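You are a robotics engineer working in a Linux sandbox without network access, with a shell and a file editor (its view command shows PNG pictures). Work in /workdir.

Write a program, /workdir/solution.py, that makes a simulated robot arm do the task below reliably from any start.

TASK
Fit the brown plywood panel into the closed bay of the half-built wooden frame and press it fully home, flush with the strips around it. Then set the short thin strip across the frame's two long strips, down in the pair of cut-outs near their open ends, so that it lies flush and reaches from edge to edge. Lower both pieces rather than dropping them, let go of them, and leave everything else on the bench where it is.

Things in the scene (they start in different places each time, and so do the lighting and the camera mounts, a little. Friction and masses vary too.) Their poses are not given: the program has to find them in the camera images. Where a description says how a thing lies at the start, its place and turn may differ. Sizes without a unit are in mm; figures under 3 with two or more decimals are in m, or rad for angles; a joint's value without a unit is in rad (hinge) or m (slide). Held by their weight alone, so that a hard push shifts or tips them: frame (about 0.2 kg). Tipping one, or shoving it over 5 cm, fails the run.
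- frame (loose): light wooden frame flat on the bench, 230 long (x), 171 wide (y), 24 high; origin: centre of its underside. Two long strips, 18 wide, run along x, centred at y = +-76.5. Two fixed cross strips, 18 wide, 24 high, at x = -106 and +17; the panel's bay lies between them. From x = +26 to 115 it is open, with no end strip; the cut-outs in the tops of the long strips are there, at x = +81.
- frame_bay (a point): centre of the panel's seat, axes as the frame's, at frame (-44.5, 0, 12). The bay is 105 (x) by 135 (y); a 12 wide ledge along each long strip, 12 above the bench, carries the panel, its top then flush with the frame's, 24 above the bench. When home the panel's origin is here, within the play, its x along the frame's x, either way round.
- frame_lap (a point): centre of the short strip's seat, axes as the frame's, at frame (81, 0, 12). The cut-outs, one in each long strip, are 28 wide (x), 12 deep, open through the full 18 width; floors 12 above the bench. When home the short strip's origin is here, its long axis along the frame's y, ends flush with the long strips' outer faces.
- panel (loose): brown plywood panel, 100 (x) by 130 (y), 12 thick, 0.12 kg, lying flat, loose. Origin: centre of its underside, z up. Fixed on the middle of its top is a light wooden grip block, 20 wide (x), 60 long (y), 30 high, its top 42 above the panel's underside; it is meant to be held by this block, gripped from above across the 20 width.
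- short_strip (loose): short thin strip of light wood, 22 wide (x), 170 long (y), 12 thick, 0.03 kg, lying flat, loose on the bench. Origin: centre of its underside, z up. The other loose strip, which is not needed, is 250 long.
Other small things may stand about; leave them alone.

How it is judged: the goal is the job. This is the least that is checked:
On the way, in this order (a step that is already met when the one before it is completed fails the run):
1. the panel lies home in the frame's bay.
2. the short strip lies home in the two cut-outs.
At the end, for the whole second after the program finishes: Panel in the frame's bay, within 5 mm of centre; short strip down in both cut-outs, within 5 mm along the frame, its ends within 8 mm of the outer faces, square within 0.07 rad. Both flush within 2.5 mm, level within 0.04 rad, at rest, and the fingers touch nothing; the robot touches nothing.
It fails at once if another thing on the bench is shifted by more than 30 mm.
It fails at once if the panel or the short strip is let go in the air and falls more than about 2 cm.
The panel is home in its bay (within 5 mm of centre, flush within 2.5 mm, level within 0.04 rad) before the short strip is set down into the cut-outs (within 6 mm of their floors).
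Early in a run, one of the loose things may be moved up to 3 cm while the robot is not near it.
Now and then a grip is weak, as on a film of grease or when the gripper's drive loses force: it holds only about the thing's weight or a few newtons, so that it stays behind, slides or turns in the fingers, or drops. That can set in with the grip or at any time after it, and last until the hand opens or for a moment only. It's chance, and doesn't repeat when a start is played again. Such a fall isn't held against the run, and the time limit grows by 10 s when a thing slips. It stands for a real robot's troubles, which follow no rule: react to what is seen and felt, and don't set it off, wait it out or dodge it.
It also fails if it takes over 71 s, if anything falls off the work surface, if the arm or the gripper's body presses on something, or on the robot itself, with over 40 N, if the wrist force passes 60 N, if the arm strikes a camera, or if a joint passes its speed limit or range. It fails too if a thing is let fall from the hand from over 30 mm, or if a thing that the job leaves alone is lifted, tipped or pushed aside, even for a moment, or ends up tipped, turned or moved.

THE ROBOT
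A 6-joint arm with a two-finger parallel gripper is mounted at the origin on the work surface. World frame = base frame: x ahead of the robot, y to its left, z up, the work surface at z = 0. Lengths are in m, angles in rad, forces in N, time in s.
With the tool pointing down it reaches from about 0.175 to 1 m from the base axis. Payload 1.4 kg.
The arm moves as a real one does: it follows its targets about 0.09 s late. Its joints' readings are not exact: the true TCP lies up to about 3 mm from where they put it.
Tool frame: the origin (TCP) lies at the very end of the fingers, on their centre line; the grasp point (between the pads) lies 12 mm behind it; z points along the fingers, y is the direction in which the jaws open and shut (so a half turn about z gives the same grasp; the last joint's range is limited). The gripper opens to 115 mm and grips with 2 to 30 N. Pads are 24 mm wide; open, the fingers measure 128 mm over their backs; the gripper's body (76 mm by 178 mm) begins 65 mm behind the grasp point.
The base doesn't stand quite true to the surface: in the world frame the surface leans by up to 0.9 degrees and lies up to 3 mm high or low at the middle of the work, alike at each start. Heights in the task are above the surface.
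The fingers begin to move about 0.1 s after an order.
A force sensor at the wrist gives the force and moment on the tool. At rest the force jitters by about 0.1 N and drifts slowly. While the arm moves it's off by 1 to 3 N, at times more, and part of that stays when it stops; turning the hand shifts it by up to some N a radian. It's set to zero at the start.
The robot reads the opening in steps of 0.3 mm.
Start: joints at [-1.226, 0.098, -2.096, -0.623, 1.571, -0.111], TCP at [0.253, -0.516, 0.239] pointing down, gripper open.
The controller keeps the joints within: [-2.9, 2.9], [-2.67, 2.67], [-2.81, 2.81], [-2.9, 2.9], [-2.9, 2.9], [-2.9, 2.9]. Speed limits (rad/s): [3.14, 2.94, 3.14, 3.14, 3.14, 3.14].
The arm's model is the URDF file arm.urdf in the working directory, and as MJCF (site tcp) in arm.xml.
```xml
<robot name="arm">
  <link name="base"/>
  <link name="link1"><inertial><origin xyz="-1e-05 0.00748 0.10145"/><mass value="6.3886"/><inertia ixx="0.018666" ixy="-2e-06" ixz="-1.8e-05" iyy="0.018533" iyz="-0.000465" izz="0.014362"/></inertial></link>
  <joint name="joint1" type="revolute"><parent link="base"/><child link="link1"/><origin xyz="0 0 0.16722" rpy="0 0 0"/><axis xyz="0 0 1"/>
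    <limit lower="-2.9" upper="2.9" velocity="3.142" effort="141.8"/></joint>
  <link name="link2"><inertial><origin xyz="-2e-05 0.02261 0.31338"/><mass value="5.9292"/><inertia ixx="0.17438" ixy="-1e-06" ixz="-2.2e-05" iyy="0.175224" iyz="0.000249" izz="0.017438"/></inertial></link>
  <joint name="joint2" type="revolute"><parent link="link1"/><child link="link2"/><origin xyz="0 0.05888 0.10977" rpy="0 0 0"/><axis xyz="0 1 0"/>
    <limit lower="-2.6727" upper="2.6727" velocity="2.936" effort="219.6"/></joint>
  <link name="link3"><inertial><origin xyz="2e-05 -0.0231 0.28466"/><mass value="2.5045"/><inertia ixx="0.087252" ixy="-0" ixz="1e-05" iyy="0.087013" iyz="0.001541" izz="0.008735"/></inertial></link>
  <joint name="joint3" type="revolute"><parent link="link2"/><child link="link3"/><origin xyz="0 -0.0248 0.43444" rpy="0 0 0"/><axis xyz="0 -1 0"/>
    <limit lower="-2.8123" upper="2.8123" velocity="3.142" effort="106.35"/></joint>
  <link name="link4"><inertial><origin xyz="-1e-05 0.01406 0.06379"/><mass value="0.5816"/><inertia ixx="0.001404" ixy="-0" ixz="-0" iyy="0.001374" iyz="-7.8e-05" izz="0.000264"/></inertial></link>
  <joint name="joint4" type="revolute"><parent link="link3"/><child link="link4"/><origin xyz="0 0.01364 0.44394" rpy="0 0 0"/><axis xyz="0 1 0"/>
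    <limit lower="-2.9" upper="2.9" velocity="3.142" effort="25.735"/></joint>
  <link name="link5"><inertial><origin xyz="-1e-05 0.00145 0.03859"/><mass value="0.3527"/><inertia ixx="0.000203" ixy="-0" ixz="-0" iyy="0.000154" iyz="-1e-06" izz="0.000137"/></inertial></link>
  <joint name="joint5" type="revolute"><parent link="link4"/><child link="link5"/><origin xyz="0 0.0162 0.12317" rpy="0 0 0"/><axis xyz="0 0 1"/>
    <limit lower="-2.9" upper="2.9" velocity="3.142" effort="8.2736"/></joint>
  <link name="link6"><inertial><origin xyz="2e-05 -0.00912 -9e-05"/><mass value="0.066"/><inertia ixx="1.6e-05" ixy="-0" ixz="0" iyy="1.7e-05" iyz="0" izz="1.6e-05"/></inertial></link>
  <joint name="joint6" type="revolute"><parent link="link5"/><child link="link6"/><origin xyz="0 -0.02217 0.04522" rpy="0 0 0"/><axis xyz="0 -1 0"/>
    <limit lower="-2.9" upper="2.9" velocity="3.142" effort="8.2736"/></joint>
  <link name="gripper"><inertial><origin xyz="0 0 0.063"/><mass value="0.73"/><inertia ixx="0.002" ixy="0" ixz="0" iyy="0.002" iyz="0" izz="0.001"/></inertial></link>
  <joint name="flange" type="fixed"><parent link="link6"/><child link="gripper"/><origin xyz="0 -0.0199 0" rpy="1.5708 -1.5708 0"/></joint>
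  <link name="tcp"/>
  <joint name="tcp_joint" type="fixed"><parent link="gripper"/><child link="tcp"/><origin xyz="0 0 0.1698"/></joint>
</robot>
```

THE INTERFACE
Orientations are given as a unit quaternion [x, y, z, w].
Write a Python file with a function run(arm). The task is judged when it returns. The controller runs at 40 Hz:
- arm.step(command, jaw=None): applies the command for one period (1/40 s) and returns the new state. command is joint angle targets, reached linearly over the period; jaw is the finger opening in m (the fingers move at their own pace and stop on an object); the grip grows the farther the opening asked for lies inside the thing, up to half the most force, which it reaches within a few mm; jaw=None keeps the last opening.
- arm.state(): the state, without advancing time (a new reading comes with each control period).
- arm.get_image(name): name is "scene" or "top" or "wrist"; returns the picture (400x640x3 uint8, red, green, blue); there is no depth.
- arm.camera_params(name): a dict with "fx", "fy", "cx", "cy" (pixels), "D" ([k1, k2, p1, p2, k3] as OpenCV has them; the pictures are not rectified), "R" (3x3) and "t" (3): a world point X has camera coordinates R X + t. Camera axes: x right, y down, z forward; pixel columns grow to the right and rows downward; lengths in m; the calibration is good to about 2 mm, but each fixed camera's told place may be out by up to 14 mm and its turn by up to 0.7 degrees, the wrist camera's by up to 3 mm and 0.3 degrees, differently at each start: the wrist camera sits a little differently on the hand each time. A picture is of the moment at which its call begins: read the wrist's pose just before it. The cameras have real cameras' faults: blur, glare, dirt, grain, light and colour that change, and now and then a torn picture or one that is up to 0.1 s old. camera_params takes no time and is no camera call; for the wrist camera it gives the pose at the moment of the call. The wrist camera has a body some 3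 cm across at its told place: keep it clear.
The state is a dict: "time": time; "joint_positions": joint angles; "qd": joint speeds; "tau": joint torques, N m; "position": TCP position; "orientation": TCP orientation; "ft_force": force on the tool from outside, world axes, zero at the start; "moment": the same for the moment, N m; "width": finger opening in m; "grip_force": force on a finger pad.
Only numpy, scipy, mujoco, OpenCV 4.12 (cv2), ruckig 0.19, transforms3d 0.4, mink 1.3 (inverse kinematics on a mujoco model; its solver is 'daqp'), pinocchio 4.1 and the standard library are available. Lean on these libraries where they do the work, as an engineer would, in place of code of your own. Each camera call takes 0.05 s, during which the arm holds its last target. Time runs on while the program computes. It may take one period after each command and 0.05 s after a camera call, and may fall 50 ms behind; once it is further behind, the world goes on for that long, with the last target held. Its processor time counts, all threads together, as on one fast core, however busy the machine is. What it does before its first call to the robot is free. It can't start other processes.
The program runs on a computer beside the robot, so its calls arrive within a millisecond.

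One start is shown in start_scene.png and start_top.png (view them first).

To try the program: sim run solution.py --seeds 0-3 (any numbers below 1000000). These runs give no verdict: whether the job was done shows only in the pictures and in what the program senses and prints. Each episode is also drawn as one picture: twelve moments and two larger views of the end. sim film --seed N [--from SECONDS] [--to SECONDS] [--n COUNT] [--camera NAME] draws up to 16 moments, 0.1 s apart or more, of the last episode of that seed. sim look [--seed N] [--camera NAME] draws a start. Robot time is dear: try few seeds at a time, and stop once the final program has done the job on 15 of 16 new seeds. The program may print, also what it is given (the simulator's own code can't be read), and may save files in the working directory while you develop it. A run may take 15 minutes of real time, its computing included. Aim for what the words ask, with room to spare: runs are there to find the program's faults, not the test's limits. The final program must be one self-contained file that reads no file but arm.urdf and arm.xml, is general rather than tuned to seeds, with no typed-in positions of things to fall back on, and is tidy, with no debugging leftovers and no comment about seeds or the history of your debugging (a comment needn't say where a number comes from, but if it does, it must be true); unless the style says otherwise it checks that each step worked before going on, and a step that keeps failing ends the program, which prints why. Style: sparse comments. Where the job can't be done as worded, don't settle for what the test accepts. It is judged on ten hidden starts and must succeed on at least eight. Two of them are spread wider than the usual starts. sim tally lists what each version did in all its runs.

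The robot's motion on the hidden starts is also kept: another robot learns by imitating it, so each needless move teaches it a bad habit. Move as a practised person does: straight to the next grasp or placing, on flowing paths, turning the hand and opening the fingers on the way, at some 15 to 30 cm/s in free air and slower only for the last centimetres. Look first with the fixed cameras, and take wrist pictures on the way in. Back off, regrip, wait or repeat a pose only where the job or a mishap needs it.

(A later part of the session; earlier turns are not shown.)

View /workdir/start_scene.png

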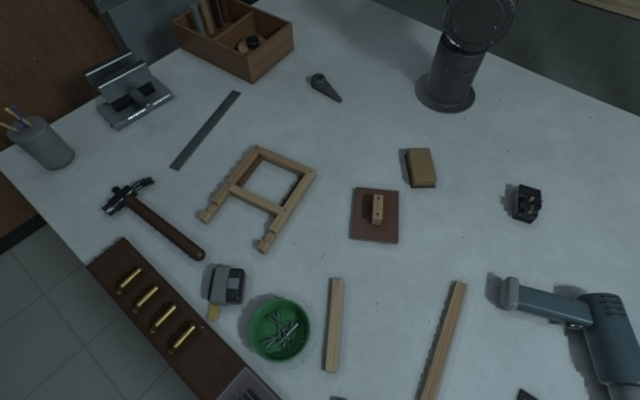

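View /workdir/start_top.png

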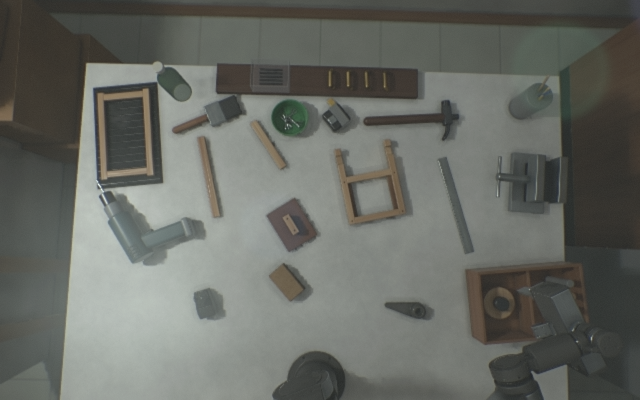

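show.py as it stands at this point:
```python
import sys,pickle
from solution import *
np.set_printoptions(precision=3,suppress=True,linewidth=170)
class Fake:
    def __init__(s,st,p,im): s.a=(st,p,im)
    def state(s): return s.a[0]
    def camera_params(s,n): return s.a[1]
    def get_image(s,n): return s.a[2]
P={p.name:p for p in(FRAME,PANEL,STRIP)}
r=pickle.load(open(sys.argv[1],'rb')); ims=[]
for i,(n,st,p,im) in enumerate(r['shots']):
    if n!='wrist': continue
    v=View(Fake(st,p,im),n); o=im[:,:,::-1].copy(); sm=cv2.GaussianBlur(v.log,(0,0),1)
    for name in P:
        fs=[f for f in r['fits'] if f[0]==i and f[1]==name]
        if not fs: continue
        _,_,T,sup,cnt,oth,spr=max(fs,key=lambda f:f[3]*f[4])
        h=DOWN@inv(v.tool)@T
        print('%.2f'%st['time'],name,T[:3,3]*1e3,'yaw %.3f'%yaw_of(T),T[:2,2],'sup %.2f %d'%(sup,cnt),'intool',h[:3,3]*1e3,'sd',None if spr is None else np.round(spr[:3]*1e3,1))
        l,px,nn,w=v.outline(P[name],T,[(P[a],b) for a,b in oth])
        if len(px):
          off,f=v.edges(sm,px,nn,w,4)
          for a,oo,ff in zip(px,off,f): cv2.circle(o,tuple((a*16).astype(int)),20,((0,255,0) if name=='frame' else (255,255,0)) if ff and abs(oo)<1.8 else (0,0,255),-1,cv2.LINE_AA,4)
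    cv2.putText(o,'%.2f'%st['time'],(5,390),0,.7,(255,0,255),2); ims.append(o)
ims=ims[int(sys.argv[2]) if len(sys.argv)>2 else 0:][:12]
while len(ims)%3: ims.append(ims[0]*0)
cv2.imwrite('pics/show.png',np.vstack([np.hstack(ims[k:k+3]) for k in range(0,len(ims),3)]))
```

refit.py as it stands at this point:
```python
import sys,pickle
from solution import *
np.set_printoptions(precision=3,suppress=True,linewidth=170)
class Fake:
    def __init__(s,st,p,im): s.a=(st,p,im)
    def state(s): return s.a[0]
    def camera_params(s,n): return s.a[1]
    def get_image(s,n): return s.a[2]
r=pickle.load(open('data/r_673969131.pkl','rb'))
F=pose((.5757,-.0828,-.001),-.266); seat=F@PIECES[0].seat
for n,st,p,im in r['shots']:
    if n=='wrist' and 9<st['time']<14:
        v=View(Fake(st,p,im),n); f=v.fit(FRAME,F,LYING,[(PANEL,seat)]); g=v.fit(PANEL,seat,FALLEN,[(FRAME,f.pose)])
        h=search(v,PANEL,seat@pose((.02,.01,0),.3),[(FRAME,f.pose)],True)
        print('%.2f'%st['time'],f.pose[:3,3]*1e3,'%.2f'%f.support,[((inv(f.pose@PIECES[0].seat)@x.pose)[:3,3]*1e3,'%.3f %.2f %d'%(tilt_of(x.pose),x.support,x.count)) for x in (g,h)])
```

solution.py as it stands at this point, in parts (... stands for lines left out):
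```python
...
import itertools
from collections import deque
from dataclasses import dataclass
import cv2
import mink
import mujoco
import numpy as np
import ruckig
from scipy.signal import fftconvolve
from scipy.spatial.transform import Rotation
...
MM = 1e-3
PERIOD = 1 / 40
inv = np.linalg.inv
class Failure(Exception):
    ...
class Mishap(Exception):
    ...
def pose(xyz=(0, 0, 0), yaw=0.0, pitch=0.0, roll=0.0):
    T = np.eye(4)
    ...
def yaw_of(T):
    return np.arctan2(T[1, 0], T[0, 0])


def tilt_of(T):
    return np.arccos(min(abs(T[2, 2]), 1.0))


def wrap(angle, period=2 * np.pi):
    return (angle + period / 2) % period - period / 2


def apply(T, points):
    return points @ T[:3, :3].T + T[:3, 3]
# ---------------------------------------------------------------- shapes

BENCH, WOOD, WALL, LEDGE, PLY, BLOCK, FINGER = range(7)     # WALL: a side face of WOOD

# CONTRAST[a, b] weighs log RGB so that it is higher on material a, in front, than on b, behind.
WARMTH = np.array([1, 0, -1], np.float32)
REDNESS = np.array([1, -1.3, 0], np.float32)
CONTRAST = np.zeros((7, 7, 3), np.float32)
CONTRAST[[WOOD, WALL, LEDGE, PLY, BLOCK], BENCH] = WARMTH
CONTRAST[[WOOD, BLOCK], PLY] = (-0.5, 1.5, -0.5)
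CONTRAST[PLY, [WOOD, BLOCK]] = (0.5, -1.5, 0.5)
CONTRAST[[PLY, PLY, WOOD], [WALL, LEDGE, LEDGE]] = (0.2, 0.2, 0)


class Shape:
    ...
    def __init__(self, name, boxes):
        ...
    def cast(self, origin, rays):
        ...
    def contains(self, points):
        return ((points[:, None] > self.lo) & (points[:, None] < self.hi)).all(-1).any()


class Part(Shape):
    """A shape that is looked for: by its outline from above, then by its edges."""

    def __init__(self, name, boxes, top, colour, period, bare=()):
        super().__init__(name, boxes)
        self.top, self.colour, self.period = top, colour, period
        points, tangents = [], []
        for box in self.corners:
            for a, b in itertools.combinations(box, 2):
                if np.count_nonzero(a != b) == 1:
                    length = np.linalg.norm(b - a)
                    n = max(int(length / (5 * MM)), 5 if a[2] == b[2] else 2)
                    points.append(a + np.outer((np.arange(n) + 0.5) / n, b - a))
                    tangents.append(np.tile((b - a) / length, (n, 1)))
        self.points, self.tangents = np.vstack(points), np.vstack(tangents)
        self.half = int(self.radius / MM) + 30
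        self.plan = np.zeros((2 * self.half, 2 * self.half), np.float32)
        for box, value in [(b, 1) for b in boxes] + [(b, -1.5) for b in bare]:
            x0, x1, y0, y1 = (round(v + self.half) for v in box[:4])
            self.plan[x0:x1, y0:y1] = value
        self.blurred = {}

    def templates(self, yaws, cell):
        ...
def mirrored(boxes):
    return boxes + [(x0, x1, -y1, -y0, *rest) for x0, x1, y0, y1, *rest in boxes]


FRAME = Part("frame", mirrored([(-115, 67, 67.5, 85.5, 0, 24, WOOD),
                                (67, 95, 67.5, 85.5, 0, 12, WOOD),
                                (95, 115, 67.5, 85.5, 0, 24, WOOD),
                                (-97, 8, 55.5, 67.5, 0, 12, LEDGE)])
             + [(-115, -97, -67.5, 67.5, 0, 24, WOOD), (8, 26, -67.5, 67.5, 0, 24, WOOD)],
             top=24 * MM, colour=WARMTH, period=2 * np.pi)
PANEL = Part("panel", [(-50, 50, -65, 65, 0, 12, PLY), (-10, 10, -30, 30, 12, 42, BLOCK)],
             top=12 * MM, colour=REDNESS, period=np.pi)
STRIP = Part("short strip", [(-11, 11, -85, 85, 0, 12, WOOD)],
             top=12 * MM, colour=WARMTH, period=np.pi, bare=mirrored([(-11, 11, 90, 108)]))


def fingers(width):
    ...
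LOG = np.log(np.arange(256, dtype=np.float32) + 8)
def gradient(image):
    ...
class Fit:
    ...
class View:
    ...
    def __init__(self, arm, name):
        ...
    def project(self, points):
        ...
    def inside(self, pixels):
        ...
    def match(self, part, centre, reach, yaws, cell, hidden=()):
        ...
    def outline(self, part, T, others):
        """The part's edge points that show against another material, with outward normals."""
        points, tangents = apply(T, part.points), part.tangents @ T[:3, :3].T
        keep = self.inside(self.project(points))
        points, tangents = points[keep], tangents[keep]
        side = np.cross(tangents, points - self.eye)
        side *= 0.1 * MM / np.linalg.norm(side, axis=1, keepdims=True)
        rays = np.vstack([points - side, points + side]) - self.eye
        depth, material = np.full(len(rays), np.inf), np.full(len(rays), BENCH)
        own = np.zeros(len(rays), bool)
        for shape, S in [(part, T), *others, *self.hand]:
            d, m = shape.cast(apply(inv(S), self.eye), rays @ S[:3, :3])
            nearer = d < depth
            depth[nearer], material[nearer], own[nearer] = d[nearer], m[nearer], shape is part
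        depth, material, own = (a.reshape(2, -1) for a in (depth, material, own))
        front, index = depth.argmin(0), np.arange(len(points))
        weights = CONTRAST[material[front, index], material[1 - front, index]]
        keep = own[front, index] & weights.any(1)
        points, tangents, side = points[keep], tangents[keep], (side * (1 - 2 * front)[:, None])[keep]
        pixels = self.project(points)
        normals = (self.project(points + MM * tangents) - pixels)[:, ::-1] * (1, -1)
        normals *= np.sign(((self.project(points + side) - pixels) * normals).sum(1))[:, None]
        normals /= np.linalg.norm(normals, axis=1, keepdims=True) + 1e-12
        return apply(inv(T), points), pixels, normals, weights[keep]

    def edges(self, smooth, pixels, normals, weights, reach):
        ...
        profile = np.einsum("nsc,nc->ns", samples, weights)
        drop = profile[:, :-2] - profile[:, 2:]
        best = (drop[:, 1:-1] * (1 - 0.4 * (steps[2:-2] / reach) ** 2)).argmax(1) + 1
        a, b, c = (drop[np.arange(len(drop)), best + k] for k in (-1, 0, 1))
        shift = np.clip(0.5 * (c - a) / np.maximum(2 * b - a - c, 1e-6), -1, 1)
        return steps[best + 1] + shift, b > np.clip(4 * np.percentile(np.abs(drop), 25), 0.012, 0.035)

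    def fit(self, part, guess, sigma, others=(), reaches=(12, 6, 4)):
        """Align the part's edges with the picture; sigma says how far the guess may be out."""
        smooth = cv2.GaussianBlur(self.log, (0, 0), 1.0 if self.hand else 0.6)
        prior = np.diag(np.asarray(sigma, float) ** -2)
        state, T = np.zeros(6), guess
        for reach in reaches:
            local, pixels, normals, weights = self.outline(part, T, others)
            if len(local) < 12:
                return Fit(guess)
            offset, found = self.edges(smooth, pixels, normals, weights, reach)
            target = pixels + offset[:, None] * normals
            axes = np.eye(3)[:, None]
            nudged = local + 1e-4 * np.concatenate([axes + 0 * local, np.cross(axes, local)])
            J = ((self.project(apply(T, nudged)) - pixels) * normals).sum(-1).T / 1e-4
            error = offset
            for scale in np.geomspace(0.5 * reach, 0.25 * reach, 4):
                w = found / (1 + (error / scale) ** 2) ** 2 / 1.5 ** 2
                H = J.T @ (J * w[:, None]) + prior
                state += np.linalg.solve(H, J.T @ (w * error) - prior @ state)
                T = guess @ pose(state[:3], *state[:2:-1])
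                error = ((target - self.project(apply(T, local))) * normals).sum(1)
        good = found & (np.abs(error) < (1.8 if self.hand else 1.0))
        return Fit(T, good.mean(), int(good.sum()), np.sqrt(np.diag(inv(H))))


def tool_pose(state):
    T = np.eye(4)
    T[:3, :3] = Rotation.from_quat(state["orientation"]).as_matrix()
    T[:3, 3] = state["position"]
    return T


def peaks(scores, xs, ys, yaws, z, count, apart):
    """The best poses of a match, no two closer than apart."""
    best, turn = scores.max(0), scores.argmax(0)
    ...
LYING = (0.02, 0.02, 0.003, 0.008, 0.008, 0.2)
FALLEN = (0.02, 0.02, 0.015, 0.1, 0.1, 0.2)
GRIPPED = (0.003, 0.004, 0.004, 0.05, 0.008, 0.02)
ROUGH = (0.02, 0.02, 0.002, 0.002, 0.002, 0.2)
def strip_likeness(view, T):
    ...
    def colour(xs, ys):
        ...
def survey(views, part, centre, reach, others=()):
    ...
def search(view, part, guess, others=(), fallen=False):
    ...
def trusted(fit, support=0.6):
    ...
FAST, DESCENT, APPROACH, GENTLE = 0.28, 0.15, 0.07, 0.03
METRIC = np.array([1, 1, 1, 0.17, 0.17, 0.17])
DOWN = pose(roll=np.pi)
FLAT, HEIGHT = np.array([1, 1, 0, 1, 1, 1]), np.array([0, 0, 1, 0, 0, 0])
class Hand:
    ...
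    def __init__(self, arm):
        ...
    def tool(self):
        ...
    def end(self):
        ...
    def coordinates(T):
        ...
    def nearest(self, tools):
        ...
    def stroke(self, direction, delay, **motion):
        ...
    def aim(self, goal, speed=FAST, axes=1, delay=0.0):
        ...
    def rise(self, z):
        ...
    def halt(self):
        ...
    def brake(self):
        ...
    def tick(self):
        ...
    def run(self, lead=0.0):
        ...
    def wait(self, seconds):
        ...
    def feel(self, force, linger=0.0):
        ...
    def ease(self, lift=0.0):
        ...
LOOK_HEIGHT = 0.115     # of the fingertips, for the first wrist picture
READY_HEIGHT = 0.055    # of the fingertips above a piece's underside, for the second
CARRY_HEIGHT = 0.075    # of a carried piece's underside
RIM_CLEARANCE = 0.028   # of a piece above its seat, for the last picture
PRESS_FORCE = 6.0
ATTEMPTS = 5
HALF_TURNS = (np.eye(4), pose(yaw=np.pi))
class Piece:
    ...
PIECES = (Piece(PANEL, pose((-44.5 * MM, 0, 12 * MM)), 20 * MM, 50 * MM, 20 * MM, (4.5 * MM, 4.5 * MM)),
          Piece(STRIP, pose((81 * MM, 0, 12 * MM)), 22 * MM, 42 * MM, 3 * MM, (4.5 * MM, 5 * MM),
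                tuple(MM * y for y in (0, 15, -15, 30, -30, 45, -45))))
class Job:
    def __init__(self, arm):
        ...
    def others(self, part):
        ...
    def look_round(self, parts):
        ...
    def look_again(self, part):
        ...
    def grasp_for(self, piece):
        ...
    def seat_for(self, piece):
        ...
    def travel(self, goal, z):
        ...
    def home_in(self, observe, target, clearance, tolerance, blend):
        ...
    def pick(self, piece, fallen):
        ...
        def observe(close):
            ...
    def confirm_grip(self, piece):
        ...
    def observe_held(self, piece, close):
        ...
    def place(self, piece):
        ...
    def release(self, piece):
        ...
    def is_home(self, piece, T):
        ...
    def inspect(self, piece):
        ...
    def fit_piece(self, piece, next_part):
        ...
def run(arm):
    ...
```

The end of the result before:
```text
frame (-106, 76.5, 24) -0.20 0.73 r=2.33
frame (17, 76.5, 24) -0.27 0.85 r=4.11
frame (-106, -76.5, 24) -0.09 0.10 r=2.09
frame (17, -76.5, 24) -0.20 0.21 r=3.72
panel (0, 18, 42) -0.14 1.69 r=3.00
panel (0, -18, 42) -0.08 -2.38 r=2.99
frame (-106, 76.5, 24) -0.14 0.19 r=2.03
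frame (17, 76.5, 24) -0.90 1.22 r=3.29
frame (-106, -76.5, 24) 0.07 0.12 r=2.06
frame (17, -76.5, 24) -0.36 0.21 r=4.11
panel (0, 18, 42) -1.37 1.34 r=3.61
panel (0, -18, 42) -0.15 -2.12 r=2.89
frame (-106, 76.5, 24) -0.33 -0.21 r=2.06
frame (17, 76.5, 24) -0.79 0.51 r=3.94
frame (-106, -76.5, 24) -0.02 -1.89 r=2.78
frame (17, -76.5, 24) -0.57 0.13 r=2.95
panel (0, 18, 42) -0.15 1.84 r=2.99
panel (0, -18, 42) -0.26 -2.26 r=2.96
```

```bash
cd /workdir; sim film --seed 2 --from 16.3 --to 17.4 --n 12 --camera wrist;  sim film --seed 3 --from 17.7 --to 18.8 --n 12 --camera wrist; python show.py data/r_802123737.pkl 2
```

View /workdir/pics/o.png

```text
picture: /workdir/pics/part_0_2.png
picture: /workdir/pics/part_1_3.png
3.41 panel [601.541  60.269   0.756] yaw 1.789 [0.005 0.004] sup 0.94 137 intool [   3.614    7.127 -116.033] sd [0.2 0.1 0.6]
4.26 panel [601.234  59.971  -0.163] yaw 1.785 [0.008 0.002] sup 0.97 119 intool [  0.71   -0.343 -53.99 ] sd [0.1 0.1 0.3]
7.43 frame [ 444.45  -229.625   -1.721] yaw 0.056 [ 0.009 -0.006] sup 0.97 151 intool [ -5.422 -33.496 -98.443] sd [0.3 0.1 0.3]
7.43 panel [ 411.029 -224.416   76.388] yaw 3.139 [-0.001  0.013] sup 0.77 68 intool [ -0.463  -0.206 -20.262] sd [0.1 0.2 0.3]
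8.13 frame [ 445.417 -228.769   -0.499] yaw 0.051 [ 0.015 -0.006] sup 1.00 114 intool [ -0.716 -46.553 -57.207] sd [0.1 0.1 0.2]
8.13 panel [ 399.335 -230.144   36.975] yaw -3.087 [0.005 0.007] sup 0.92 85 intool [  0.572  -0.358 -19.867] sd [0.1 0.1 0.3]
9.31 frame [ 445.59  -228.586   -0.291] yaw 0.051 [ 0.014 -0.005] sup 1.00 93 intool [  1.356 -44.114 -30.037] sd [0.1 0.1 0.2]
9.31 panel [ 403.091 -233.065   11.612] yaw -3.093 [0.024 0.025] sup 0.84 88 intool [ -0.909  -1.45  -18.096] sd [0.2 0.1 0.6]
11.73 short strip [376.548 201.911   4.718] yaw 2.597 [-0.003  0.002] sup 1.00 74 intool [   7.155    7.078 -111.526] sd [0.2 1.3 1.9]
12.58 short strip [379.345 205.05    7.083] yaw 2.590 [-0.006  0.001] sup 1.00 69 intool [  5.072  -1.002 -50.811] sd [ 0.1 18.6  1.4]
16.26 frame [ 445.825 -231.657    0.592] yaw 0.052 [0.004 0.004] sup 0.93 100 intool [-12.897  79.543 -79.286] sd [0.2 0.2 0.6]
16.26 short strip [ 524.448 -217.538   67.247] yaw -3.115 [ 0.004 -0.089] sup 0.95 39 intool [ -1.871   0.226 -12.87 ] sd [0.2 0.4 2.2]
17.05 frame [ 445.559 -229.948    0.116] yaw 0.051 [0.008 0.001] sup 0.97 71 intool [  3.677  80.781 -50.773] sd [0.2 0.3 0.6]
17.05 short strip [ 526.102 -226.958   39.317] yaw -3.088 [ 0.003 -0.004] sup 0.95 35 intool [ -1.945   0.133 -12.081] sd [0.3 4.  1.7]
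19.57 frame [ 444.582 -230.045   -0.261] yaw 0.052 [0.017 0.   ] sup 0.94 107 intool [   8.662   82.906 -115.126] sd [0.2 0.2 0.5]
19.57 short strip [ 527.701 -226.893   10.893] yaw -3.085 [ 0.001 -0.016] sup 0.89 76 intool [   5.799   -0.317 -104.696] sd [0.2 3.6 2.4]
```

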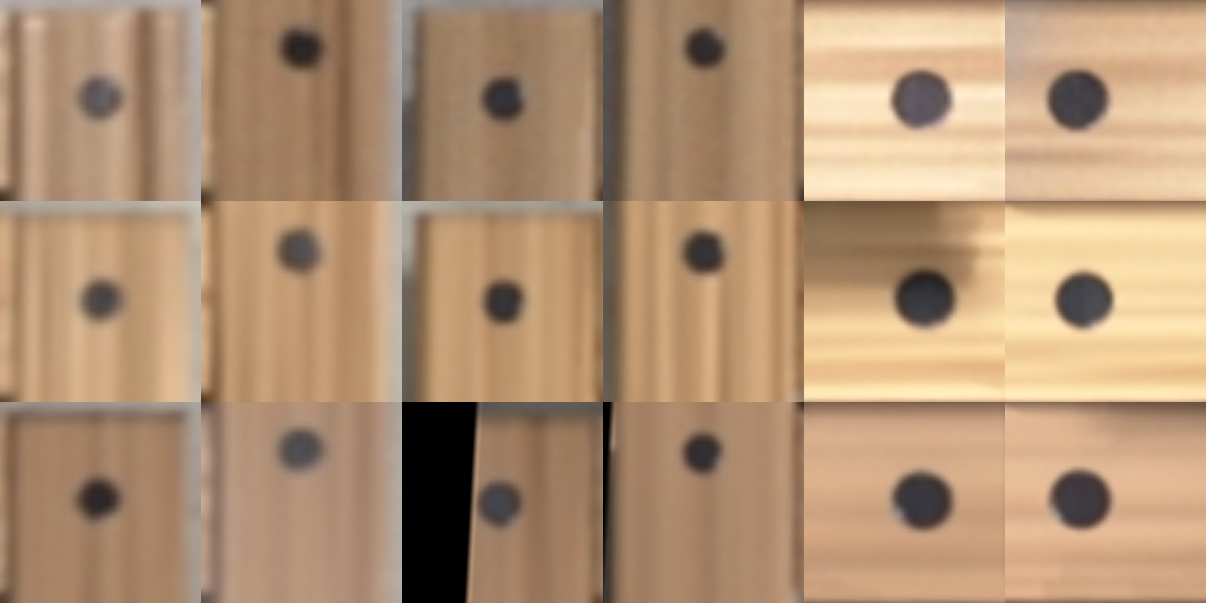

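View /workdir/pics/part_0_2.png

View /workdir/pics/part_1_3.png

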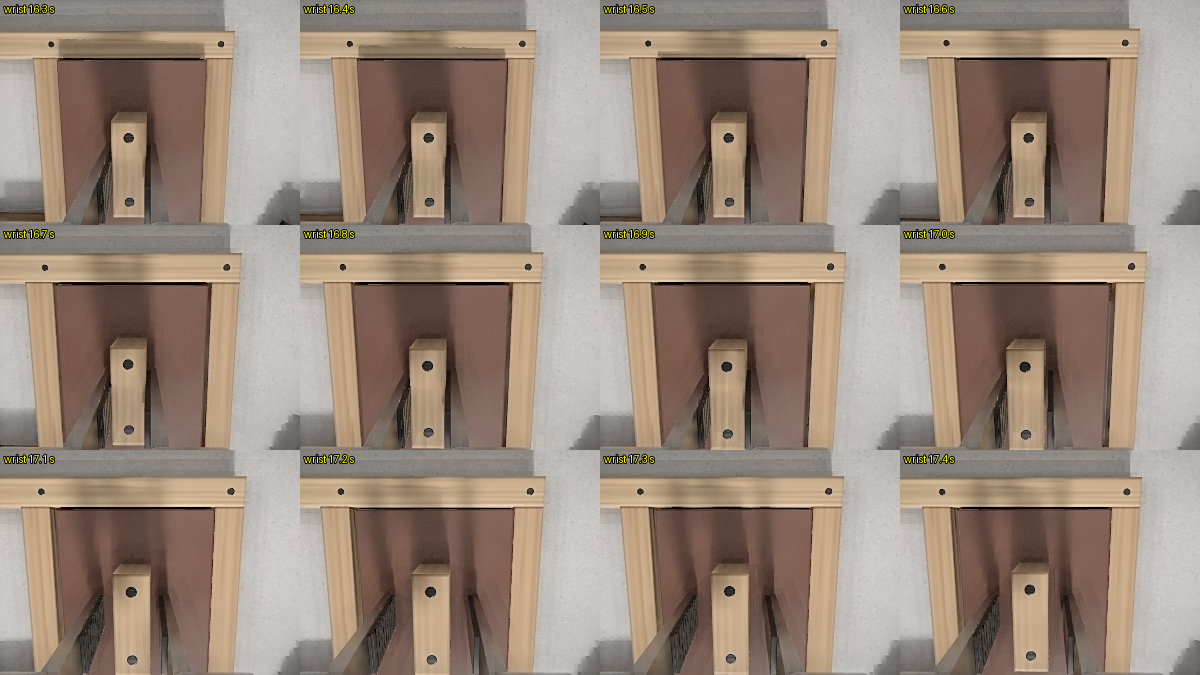

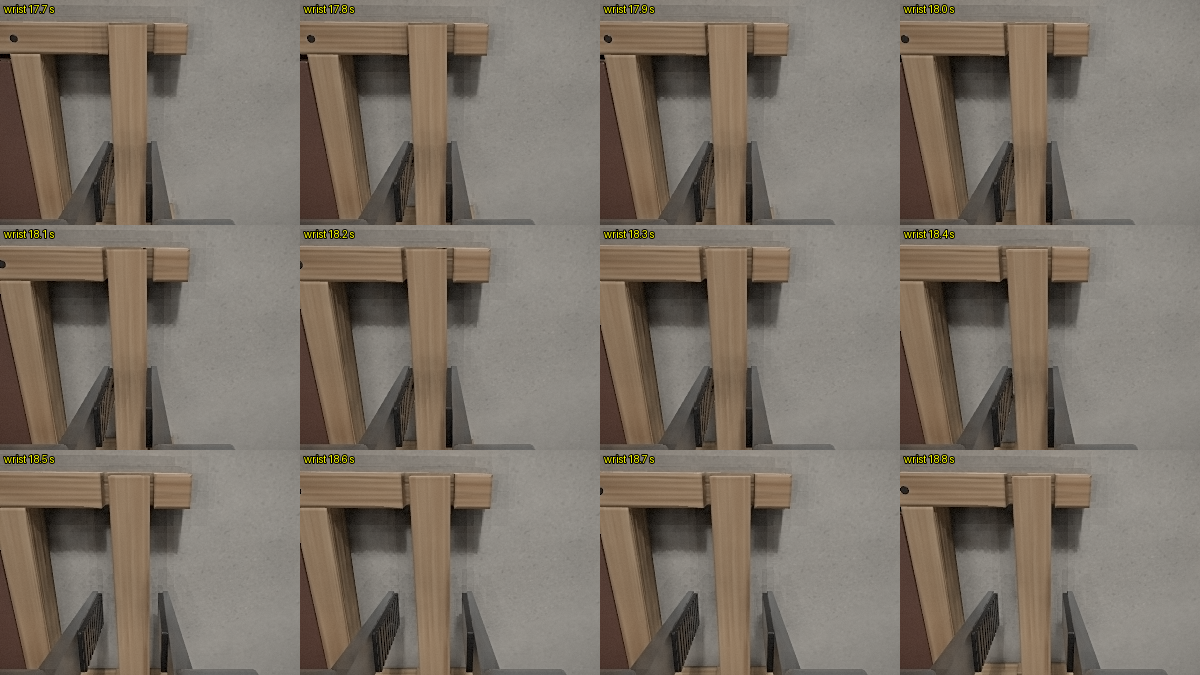

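```bash
cd /workdir; python - <<'E'
s=open('solution.py').read()
def rep(a,b):
    global s
    assert s.count(a)==1,(s.count(a),a)
    s=s.replace(a,b)
def between(a,b,new):
    global s
    i=s.index(a); j=s.index(b,i); s=s[:i]+new+s[j:]
rep("CONTRAST = np.zeros((7","SCREW = np.array([-0.8, 0, 0.5], np.float32)\nCONTRAST = np.zeros((7")
rep("period, bare=()):","period, screws=(), bare=()):")
rep('''        self.points, self.tangents = np.vstack(points), np.vstack(tangents)
''','''        edge_count = sum(map(len, points))
        angles = np.linspace(0, 2 * np.pi, 10, False)
        ring = np.c_[np.cos(angles), np.sin(angles), 0 * angles]
        for *centre, radius in screws:
            points.append((centre + radius * ring) * MM)
            tangents.append(np.cross(ring, (0, 0, 1)))
        self.points, self.tangents = np.vstack(points), np.vstack(tangents)
        self.on_screw = np.arange(len(self.points)) >= edge_count
''')
rep("period=2 * np.pi)","period=2 * np.pi,\n             screws=[(x, y, 24, 2) for x in (-106, 12) for y in (-76.5, 76.5)])")
rep("colour=REDNESS, period=np.pi)","colour=REDNESS, period=np.pi, screws=[(0, y, 42, 2.9) for y in (-20, 20)])")
rep('''        keep = self.inside(self.project(points))
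        points, tangents = points[keep], tangents[keep]
''','''        keep = self.inside(self.project(points)) & (~part.on_screw | bool(self.hand))
        points, tangents, screw = points[keep], tangents[keep], part.on_screw[keep]
''')
rep('''        front, index = depth.argmin(0), np.arange(len(points))
        weights = CONTRAST[material[front, index], material[1 - front, index]]
''','''        front, index = np.where(screw, 0, depth.argmin(0)), np.arange(len(points))
        weights = CONTRAST[material[front, index], material[1 - front, index]]
        weights[screw] = SCREW
''')
rep("return apply(inv(T), points), pixels, normals, weights[keep]","return apply(inv(T), points), pixels, normals, weights[keep]")
between("    def fit(self","def tool_pose",'''    def fit(self, part, guess, sigma, others=(), reaches=(12, 6, 4)):
        """Align the part's edges with the picture; sigma says how far the guess may be out.

        A seventh unknown takes up the pixel or so by which blur and glare fatten an outline.
        """
        smooth = cv2.GaussianBlur(self.log, (0, 0), 1.0 if self.hand else 0.6)
        prior = np.diag(np.r_[sigma, 1.0] ** -2)
        state, T = np.zeros(7), guess
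        for reach in reaches:
            local, pixels, normals, weights = self.outline(part, T, others)
            if len(local) < 12:
                return Fit(guess)
            offset, found = self.edges(smooth, pixels, normals, weights, reach)
            target = pixels + offset[:, None] * normals
            axes = np.eye(3)[:, None]
            nudged = local + 1e-4 * np.concatenate([axes + 0 * local, np.cross(axes, local)])
            J = np.c_[((self.project(apply(T, nudged)) - pixels) * normals).sum(-1).T / 1e-4,
                      (weights == WARMTH).all(1)]
            error = offset - state[6] * J[:, 6]
            for scale in np.geomspace(0.5 * reach, 0.25 * reach, 4):
                w = found / (1 + (error / scale) ** 2) ** 2 / 2.0 ** 2
                H = J.T @ (J * w[:, None]) + prior
                state += np.linalg.solve(H, J.T @ (w * error) - prior @ state)
                T = guess @ pose(state[:3], *state[5:2:-1])
                error = ((target - self.project(apply(T, local))) * normals).sum(1) - state[6] * J[:, 6]
        good = found & (np.abs(error) < (1.8 if self.hand else 1.0))
        return Fit(T, good.mean(), int(good.sum()), np.sqrt(np.diag(inv(H)))[:6])


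''')
open('solution.py','w').write(s)
E
cat > refit.py <<'E'
import sys,pickle,glob
from solution import *
np.set_printoptions(precision=1,suppress=True,linewidth=190)
class Fake:
    def __init__(s,st,p,im): s.a=(st,p,im)
    def state(s): return s.a[0]
    def camera_params(s,n): return s.a[1]
    def get_image(s,n): return s.a[2]
P={p.name:p for p in(FRAME,PANEL,STRIP)}
def flat(T,z=None): return pose((T[0,3],T[1,3],T[2,3] if z is None else z),yaw_of(T))
for fn in sys.argv[1:]:
  r=pickle.load(open(fn,'rb')); print(fn)
  for i,(n,st,p,im) in enumerate(r['shots']):
    if n!='wrist': continue
    v=View(Fake(st,p,im),n); b={}
    for f in sorted([f for f in r['fits'] if f[0]==i],key=lambda f:f[3]*f[4]): b[f[1]]=f
    name='panel' if 'panel' in b else 'short strip'; part=P[name]; pc=PIECES[name!='panel']; f=b[name]; oth=[(P[a],T) for a,T in f[5]]
    if 'frame' not in b:
        if f[2][2,3]>.008 or name=='panel': continue
        g=v.fit(part,flat(f[2],0),LYING,oth); print('%.1f lying'%st['time'],name,g.pose[:3,3]*1e3,'was %.1f'%(f[2][2,3]*1e3),g.spread[:3]*1e3,'%.2f'%g.support)
    else:
        F=v.fit(FRAME,flat(b['frame'][2]),LYING,[(P[a],T) for a,T in b['frame'][5]]); oth=[(a,F.pose if a is FRAME else T) for a,T in oth]
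        if st['grip_force']>5 and st['width']<.025:
            h=DOWN@inv(v.tool)@f[2]; h=DOWN@pose((h[0,3],0,-pc.grip_height),np.copysign(np.pi/2,yaw_of(h)))
            g=v.fit(part,v.tool@h,GRIPPED,oth); h=DOWN@inv(v.tool)@g.pose
            print('%.1f held'%st['time'],name,h[:3,3]*1e3,'yaw %.3f'%wrap(yaw_of(h)-np.pi/2,np.pi),h[:2,2]*100,g.spread[:3]*1e3,'%.2f'%g.support,'F',F.pose[:3,3]*1e3,'%.3f %.2f'%(yaw_of(F.pose),F.support))
        else:
            seat=flat(F.pose)@pc.seat; out=[]
            for sg in(FALLEN,(.004,.004,.0005,.003,.003,.03)):
                g=v.fit(part,seat,sg,oth); e=inv(seat)@g.pose; out+=[e[:3,3]*1e3,e[:2,2]*100,'%.3f %.2f %d |'%(yaw_of(e),g.support,g.count)]
            print('%.1f SEAT'%st['time'],name,*out,'F %.2f'%F.support)
E
python refit.py data/r_844929843.pkl data/r_831846046.pkl data/r_835400821.pkl data/r_802123737.pkl
```

```text
data/r_844929843.pkl
7.3 held panel [ -0.2  -1.2 -19.1] yaw 0.006 [2.1 0.1] [0.1 0.2 0.3] 0.82 F [574.5 -85.5  -5.4] -0.251 0.76
8.0 held panel [  1.1  -1.1 -19.2] yaw 0.006 [ 1.5 -0.1] [0.1 0.1 0.3] 0.93 F [577.2 -83.5  -3.4] -0.267 0.71
9.1 SEAT panel [ 2.1 -0.7  0.4] [2.8 2.2] -0.001 0.85 90 | [ 2.8 -0.6  0.1] [ 0.2 -0. ] 0.011 0.68 84 | F 1.00
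10.6 lying short strip [415.4  63.1   2.6] was 2.5 [0.2 1.3 1.9] 1.00
11.5 lying short strip [416.1  63.4   2.1] was 2.4 [0.1 0.4 1.1] 1.00
14.6 held short strip [ 0.2 -0.8 -5.1] yaw -0.012 [ 0.1 -0. ] [0.2 4.  1.8] 0.89 F [576.1 -84.7  -1.7] -0.267 0.77
15.3 held short strip [ 0.2 -1.3 -5.4] yaw 0.006 [-1.6 -0.2] [0.2 4.  1.6] 0.95 F [576.7 -84.1  -1. ] -0.266 0.97
17.7 SEAT short strip [4.2 0.8 4.7] [-5.9 -5.6] -0.007 0.78 54 | [4.2 0.5 0.1] [-0.  0.] -0.005 0.71 60 | F 0.87
17.9 SEAT short strip [3.8 0.8 4.7] [-5.9 -5.9] -0.012 0.91 58 | [3.8 0.5 0. ] [-0. -0.] -0.009 0.72 63 | F 0.85
22.9 held short strip [  0.1  -1.3 -10.1] yaw 0.001 [ 2.5 -0.2] [0.2 4.  1.9] 0.97 F [577.7 -84.8  -1.7] -0.263 0.89
23.6 held short strip [ 0.1 -1.5 -8. ] yaw -0.002 [ 1.3 -0.1] [0.2 4.  1.7] 1.00 F [578.2 -84.5  -0.8] -0.265 0.99
25.9 SEAT short strip [3.1 1.7 6.3] [ -0.7 -11.2] 0.006 0.89 81 | [3.1 1.5 0. ] [-0. -0.] 0.007 0.77 66 | F 0.87
26.1 SEAT short strip [3.4 1.9 7.6] [ -0.8 -11.6] 0.001 0.92 84 | [ 3.4  2.1 -0.2] [-0. -0.] 0.001 0.79 69 | F 0.90
30.9 held short strip [-0.  -1.4 -6.2] yaw -0.002 [ 1.1 -0.1] [0.3 4.  1.9] 0.86 F [592.9 -89.4 -11.9] -0.263 0.46
31.9 held short strip [-0.  -1.4 -6.2] yaw -0.004 [ 1.8 -0.1] [0.2 4.  1.7] 0.92 F [578.5 -85.   -0.5] -0.263 0.85
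32.1 held short strip [-0.  -1.4 -6.3] yaw -0.002 [ 1.  -0.1] [0.3 4.  1.9] 0.91 F [595.4 -90.7  -2.6] -0.255 0.46
32.3 held short strip [-0.  -1.4 -6.4] yaw -0.002 [ 1.  -0.1] [0.3 4.  1.9] 0.91 F [595.3 -90.7  -2.6] -0.254 0.46
32.6 held short strip [-0.  -1.4 -6.1] yaw -0.004 [ 1.9 -0.1] [0.2 4.  1.7] 0.92 F [595.3 -90.7  -2.6] -0.254 0.46
data/r_831846046.pkl
7.7 held panel [  0.1   1.4 -20.2] yaw -0.008 [2.5 0.5] [0.1 0.2 0.4] 0.73 F [ 532.4 -187.9    1.5] 0.254 0.77
8.4 held panel [  0.5   1.1 -20.3] yaw -0.002 [2.5 0.3] [0.1 0.1 0.3] 0.80 F [ 531.3 -186.8   -1.8] 0.257 0.99
9.8 SEAT panel [ 1.1 -1.1  6.4] [ 4.5 -4.6] -0.000 0.69 65 | [ 2.6 -1.  -0. ] [ 0. -0.] 0.001 0.67 56 | F 1.00
10.9 SEAT panel [ 2.5 -0.4 -0.9] [ 1.9 -0.9] 0.001 0.73 91 | [ 3.1 -0.5 -0.3] [0.1 0. ] -0.002 0.79 84 | F 0.90
15.1 held panel [  1.6   1.5 -20.8] yaw -0.005 [-4.1  0.3] [0.1 0.2 0.3] 0.82 F [ 534.5 -186.5    1.9] 0.258 0.89
15.8 held panel [  1.7   1.5 -20.5] yaw -0.004 [-3.1  0.1] [0.1 0.1 0.3] 0.83 F [ 533.2 -186.1   -1.8] 0.259 0.97
17.2 SEAT panel [ 0.5 -0.9  4.3] [ 6.1 -0.8] 0.006 0.81 79 | [ 1.8 -0.6 -0.3] [ 0.1 -0.1] 0.004 0.66 67 | F 0.99
18.4 SEAT panel [ 1.5 -0.5  0.7] [ 2.4 -0.5] 0.006 0.94 119 | [ 1.8 -0.4  0.1] [ 0.1 -0.1] 0.002 0.88 112 | F 1.00
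20.3 lying short strip [499.8 198.6   4. ] was 4.1 [0.1 0.3 1. ] 0.93
21.2 lying short strip [500.7 198.5   3.3] was 4.7 [ 0.1 19.9  1.3] 1.00
24.6 held short strip [-1.5  2.  -9.2] yaw 0.007 [ 3.2 -0.1] [0.3 4.  2. ] 1.00 F [ 531.5 -193.6   -1.5] 0.262 0.90
25.4 held short strip [-0.2  2.  -9.4] yaw 0.007 [ 3.1 -0.1] [0.3 4.  1.8] 1.00 F [ 531.4 -191.9   -1.7] 0.261 0.85
25.9 held short strip [ 2.7  2.  -9.4] yaw 0.007 [ 3.3 -0.1] [0.3 4.  1.9] 1.00 F [ 531.2 -192.    -1.7] 0.261 0.93
28.5 SEAT short strip [ 0.9 -3.   0.6] [ 1.3 -0.2] 0.005 1.00 86 | [ 0.9 -3.2 -0. ] [0. 0.] 0.004 1.00 61 | F 0.97
28.6 SEAT short strip [ 0.9 -2.9  0.8] [ 1.4 -0.5] 0.004 0.99 86 | [ 0.9 -3.1 -0. ] [0. 0.] 0.003 0.98 60 | F 0.99
32.8 held short strip [-0.3  2.  -5.9] yaw 0.007 [ 1.1 -0.1] [0.3 4.  1.9] 1.00 F [ 531.3 -192.     3.4] 0.263 1.00
33.9 held short strip [-0.1  2.  -6.2] yaw 0.006 [ 0.8 -0.1] [0.3 4.  1.7] 1.00 F [ 531.  -192.1   -1.6] 0.260 1.00
34.7 held short strip [-0.1  2.  -6. ] yaw 0.006 [ 1.  -0.1] [0.3 4.  1.8] 1.00 F [ 531.6 -191.8   -1.4] 0.262 0.71
37.1 SEAT short strip [ 2.4 -2.1  0.8] [1.1 0.9] 0.002 0.98 86 | [ 2.5 -3.   0. ] [0. 0.] 0.001 0.98 60 | F 0.96
data/r_835400821.pkl
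7.5 held panel [ -1.2  -0.9 -20. ] yaw -0.004 [1.9 0.5] [0.1 0.2 0.3] 0.81 F [ 450.6 -134.8    1.7] -0.258 0.76
8.2 held panel [ -0.3  -0.9 -19.6] yaw -0.001 [1.1 0.2] [0.1 0.1 0.3] 1.00 F [ 455.7 -125.3   -1.5] -0.226 1.00
9.7 SEAT panel [-1.2 -2.3  0.9] [-1.9 14.8] -0.004 0.42 38 | [-1.7 -1.1  0.1] [-0.  0.] -0.002 0.57 52 | F 0.70
10.9 SEAT panel [ 0.6  0.8 -2.1] [4.8 9. ] -0.031 0.26 32 | [ 0.   2.5 -0. ] [ 0. -0.] -0.003 0.19 23 | F 0.54
15.0 held panel [ -4.7  -1.  -23. ] yaw -0.000 [10.1  0.6] [0.1 0.2 0.3] 0.94 F [ 442.4 -124.7   -4.1] -0.260 0.94
15.7 held panel [ -4.6  -0.9 -22.4] yaw -0.002 [10.2  0.2] [0.1 0.2 0.3] 1.00 F [ 443.2 -125.6   -2.8] -0.262 0.98
17.1 SEAT panel [-0.6  0.   3.8] [-3.1 -4.2] 0.005 0.73 69 | [-1.5 -0.4 -0.3] [ 0.  -0.1] 0.010 0.73 71 | F 1.00
19.3 lying short strip [360.9 238.1   1.3] was 1.3 [0.1 0.3 1.1] 0.96
20.1 lying short strip [361.8 239.4   1.7] was 1.8 [0.1 2.  1.4] 1.00
23.7 held short strip [-0.1 -0.6 -5.8] yaw 0.000 [-0.9 -0.1] [0.3 4.  1.8] 1.00 F [ 446.4 -134.7    3.7] -0.272 0.89
24.4 held short strip [-0.1 -0.5 -5. ] yaw -0.003 [-0.7 -0. ] [0.3 4.  1.7] 1.00 F [ 442.8 -125.5   -1. ] -0.260 0.99
25.0 held short strip [-0.1 -0.5 -5. ] yaw -0.002 [ 0.4 -0.1] [0.3 4.  1.8] 1.00 F [ 442.9 -125.5   -1.2] -0.259 0.98
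27.4 SEAT short strip [ 2.4 -0.4  0.7] [-1.   3.4] 0.003 1.00 91 | [ 2.4 -0.2 -0.1] [0. 0.] 0.003 0.94 61 | F 0.97
data/r_802123737.pkl
7.4 held panel [ -0.5  -0.2 -20.3] yaw 0.000 [ 1.1 -0.1] [0.1 0.2 0.3] 0.77 F [ 444.4 -229.6   -1.8] 0.056 0.97
8.1 held panel [  0.6  -0.4 -19.9] yaw -0.001 [ 0.8 -0.2] [0.1 0.1 0.3] 0.92 F [ 445.4 -228.8   -0.5] 0.052 0.99
9.3 SEAT panel [ 1.3 -2.1  2.2] [4.3 2.1] -0.003 0.86 88 | [ 2.3 -2.3 -0.7] [0.1 0.1] 0.002 0.71 75 | F 1.00
11.7 lying short strip [376.6 201.9   4.7] was 4.7 [0.2 1.3 1.9] 1.00
12.6 lying short strip [379.6 205.4   7.1] was 7.1 [0.1 1.1 1.2] 0.99
16.3 held short strip [-1.9 -0.2 -8.3] yaw -0.002 [ 1.1 -0.1] [0.3 4.  2.1] 0.92 F [ 445.8 -231.6    0.6] 0.052 0.93
17.1 held short strip [-1.9 -0.4 -7.8] yaw 0.004 [ 0.7 -0.1] [0.3 4.  2.1] 0.92 F [ 445.5 -229.8   -0.2] 0.049 0.96
19.6 SEAT short strip [ 2.1 -1.  -0.6] [ 0.2 -1.6] 0.004 0.89 76 | [ 2.1  0.2 -0. ] [ 0. -0.] 0.005 0.90 77 | F 0.94
Traceback (most recent call last):
  File "<stdin>", line 21, in <module>
  File "<stdin>", line 4, in rep
AssertionError: (2, 'period=2 * np.pi)')
```

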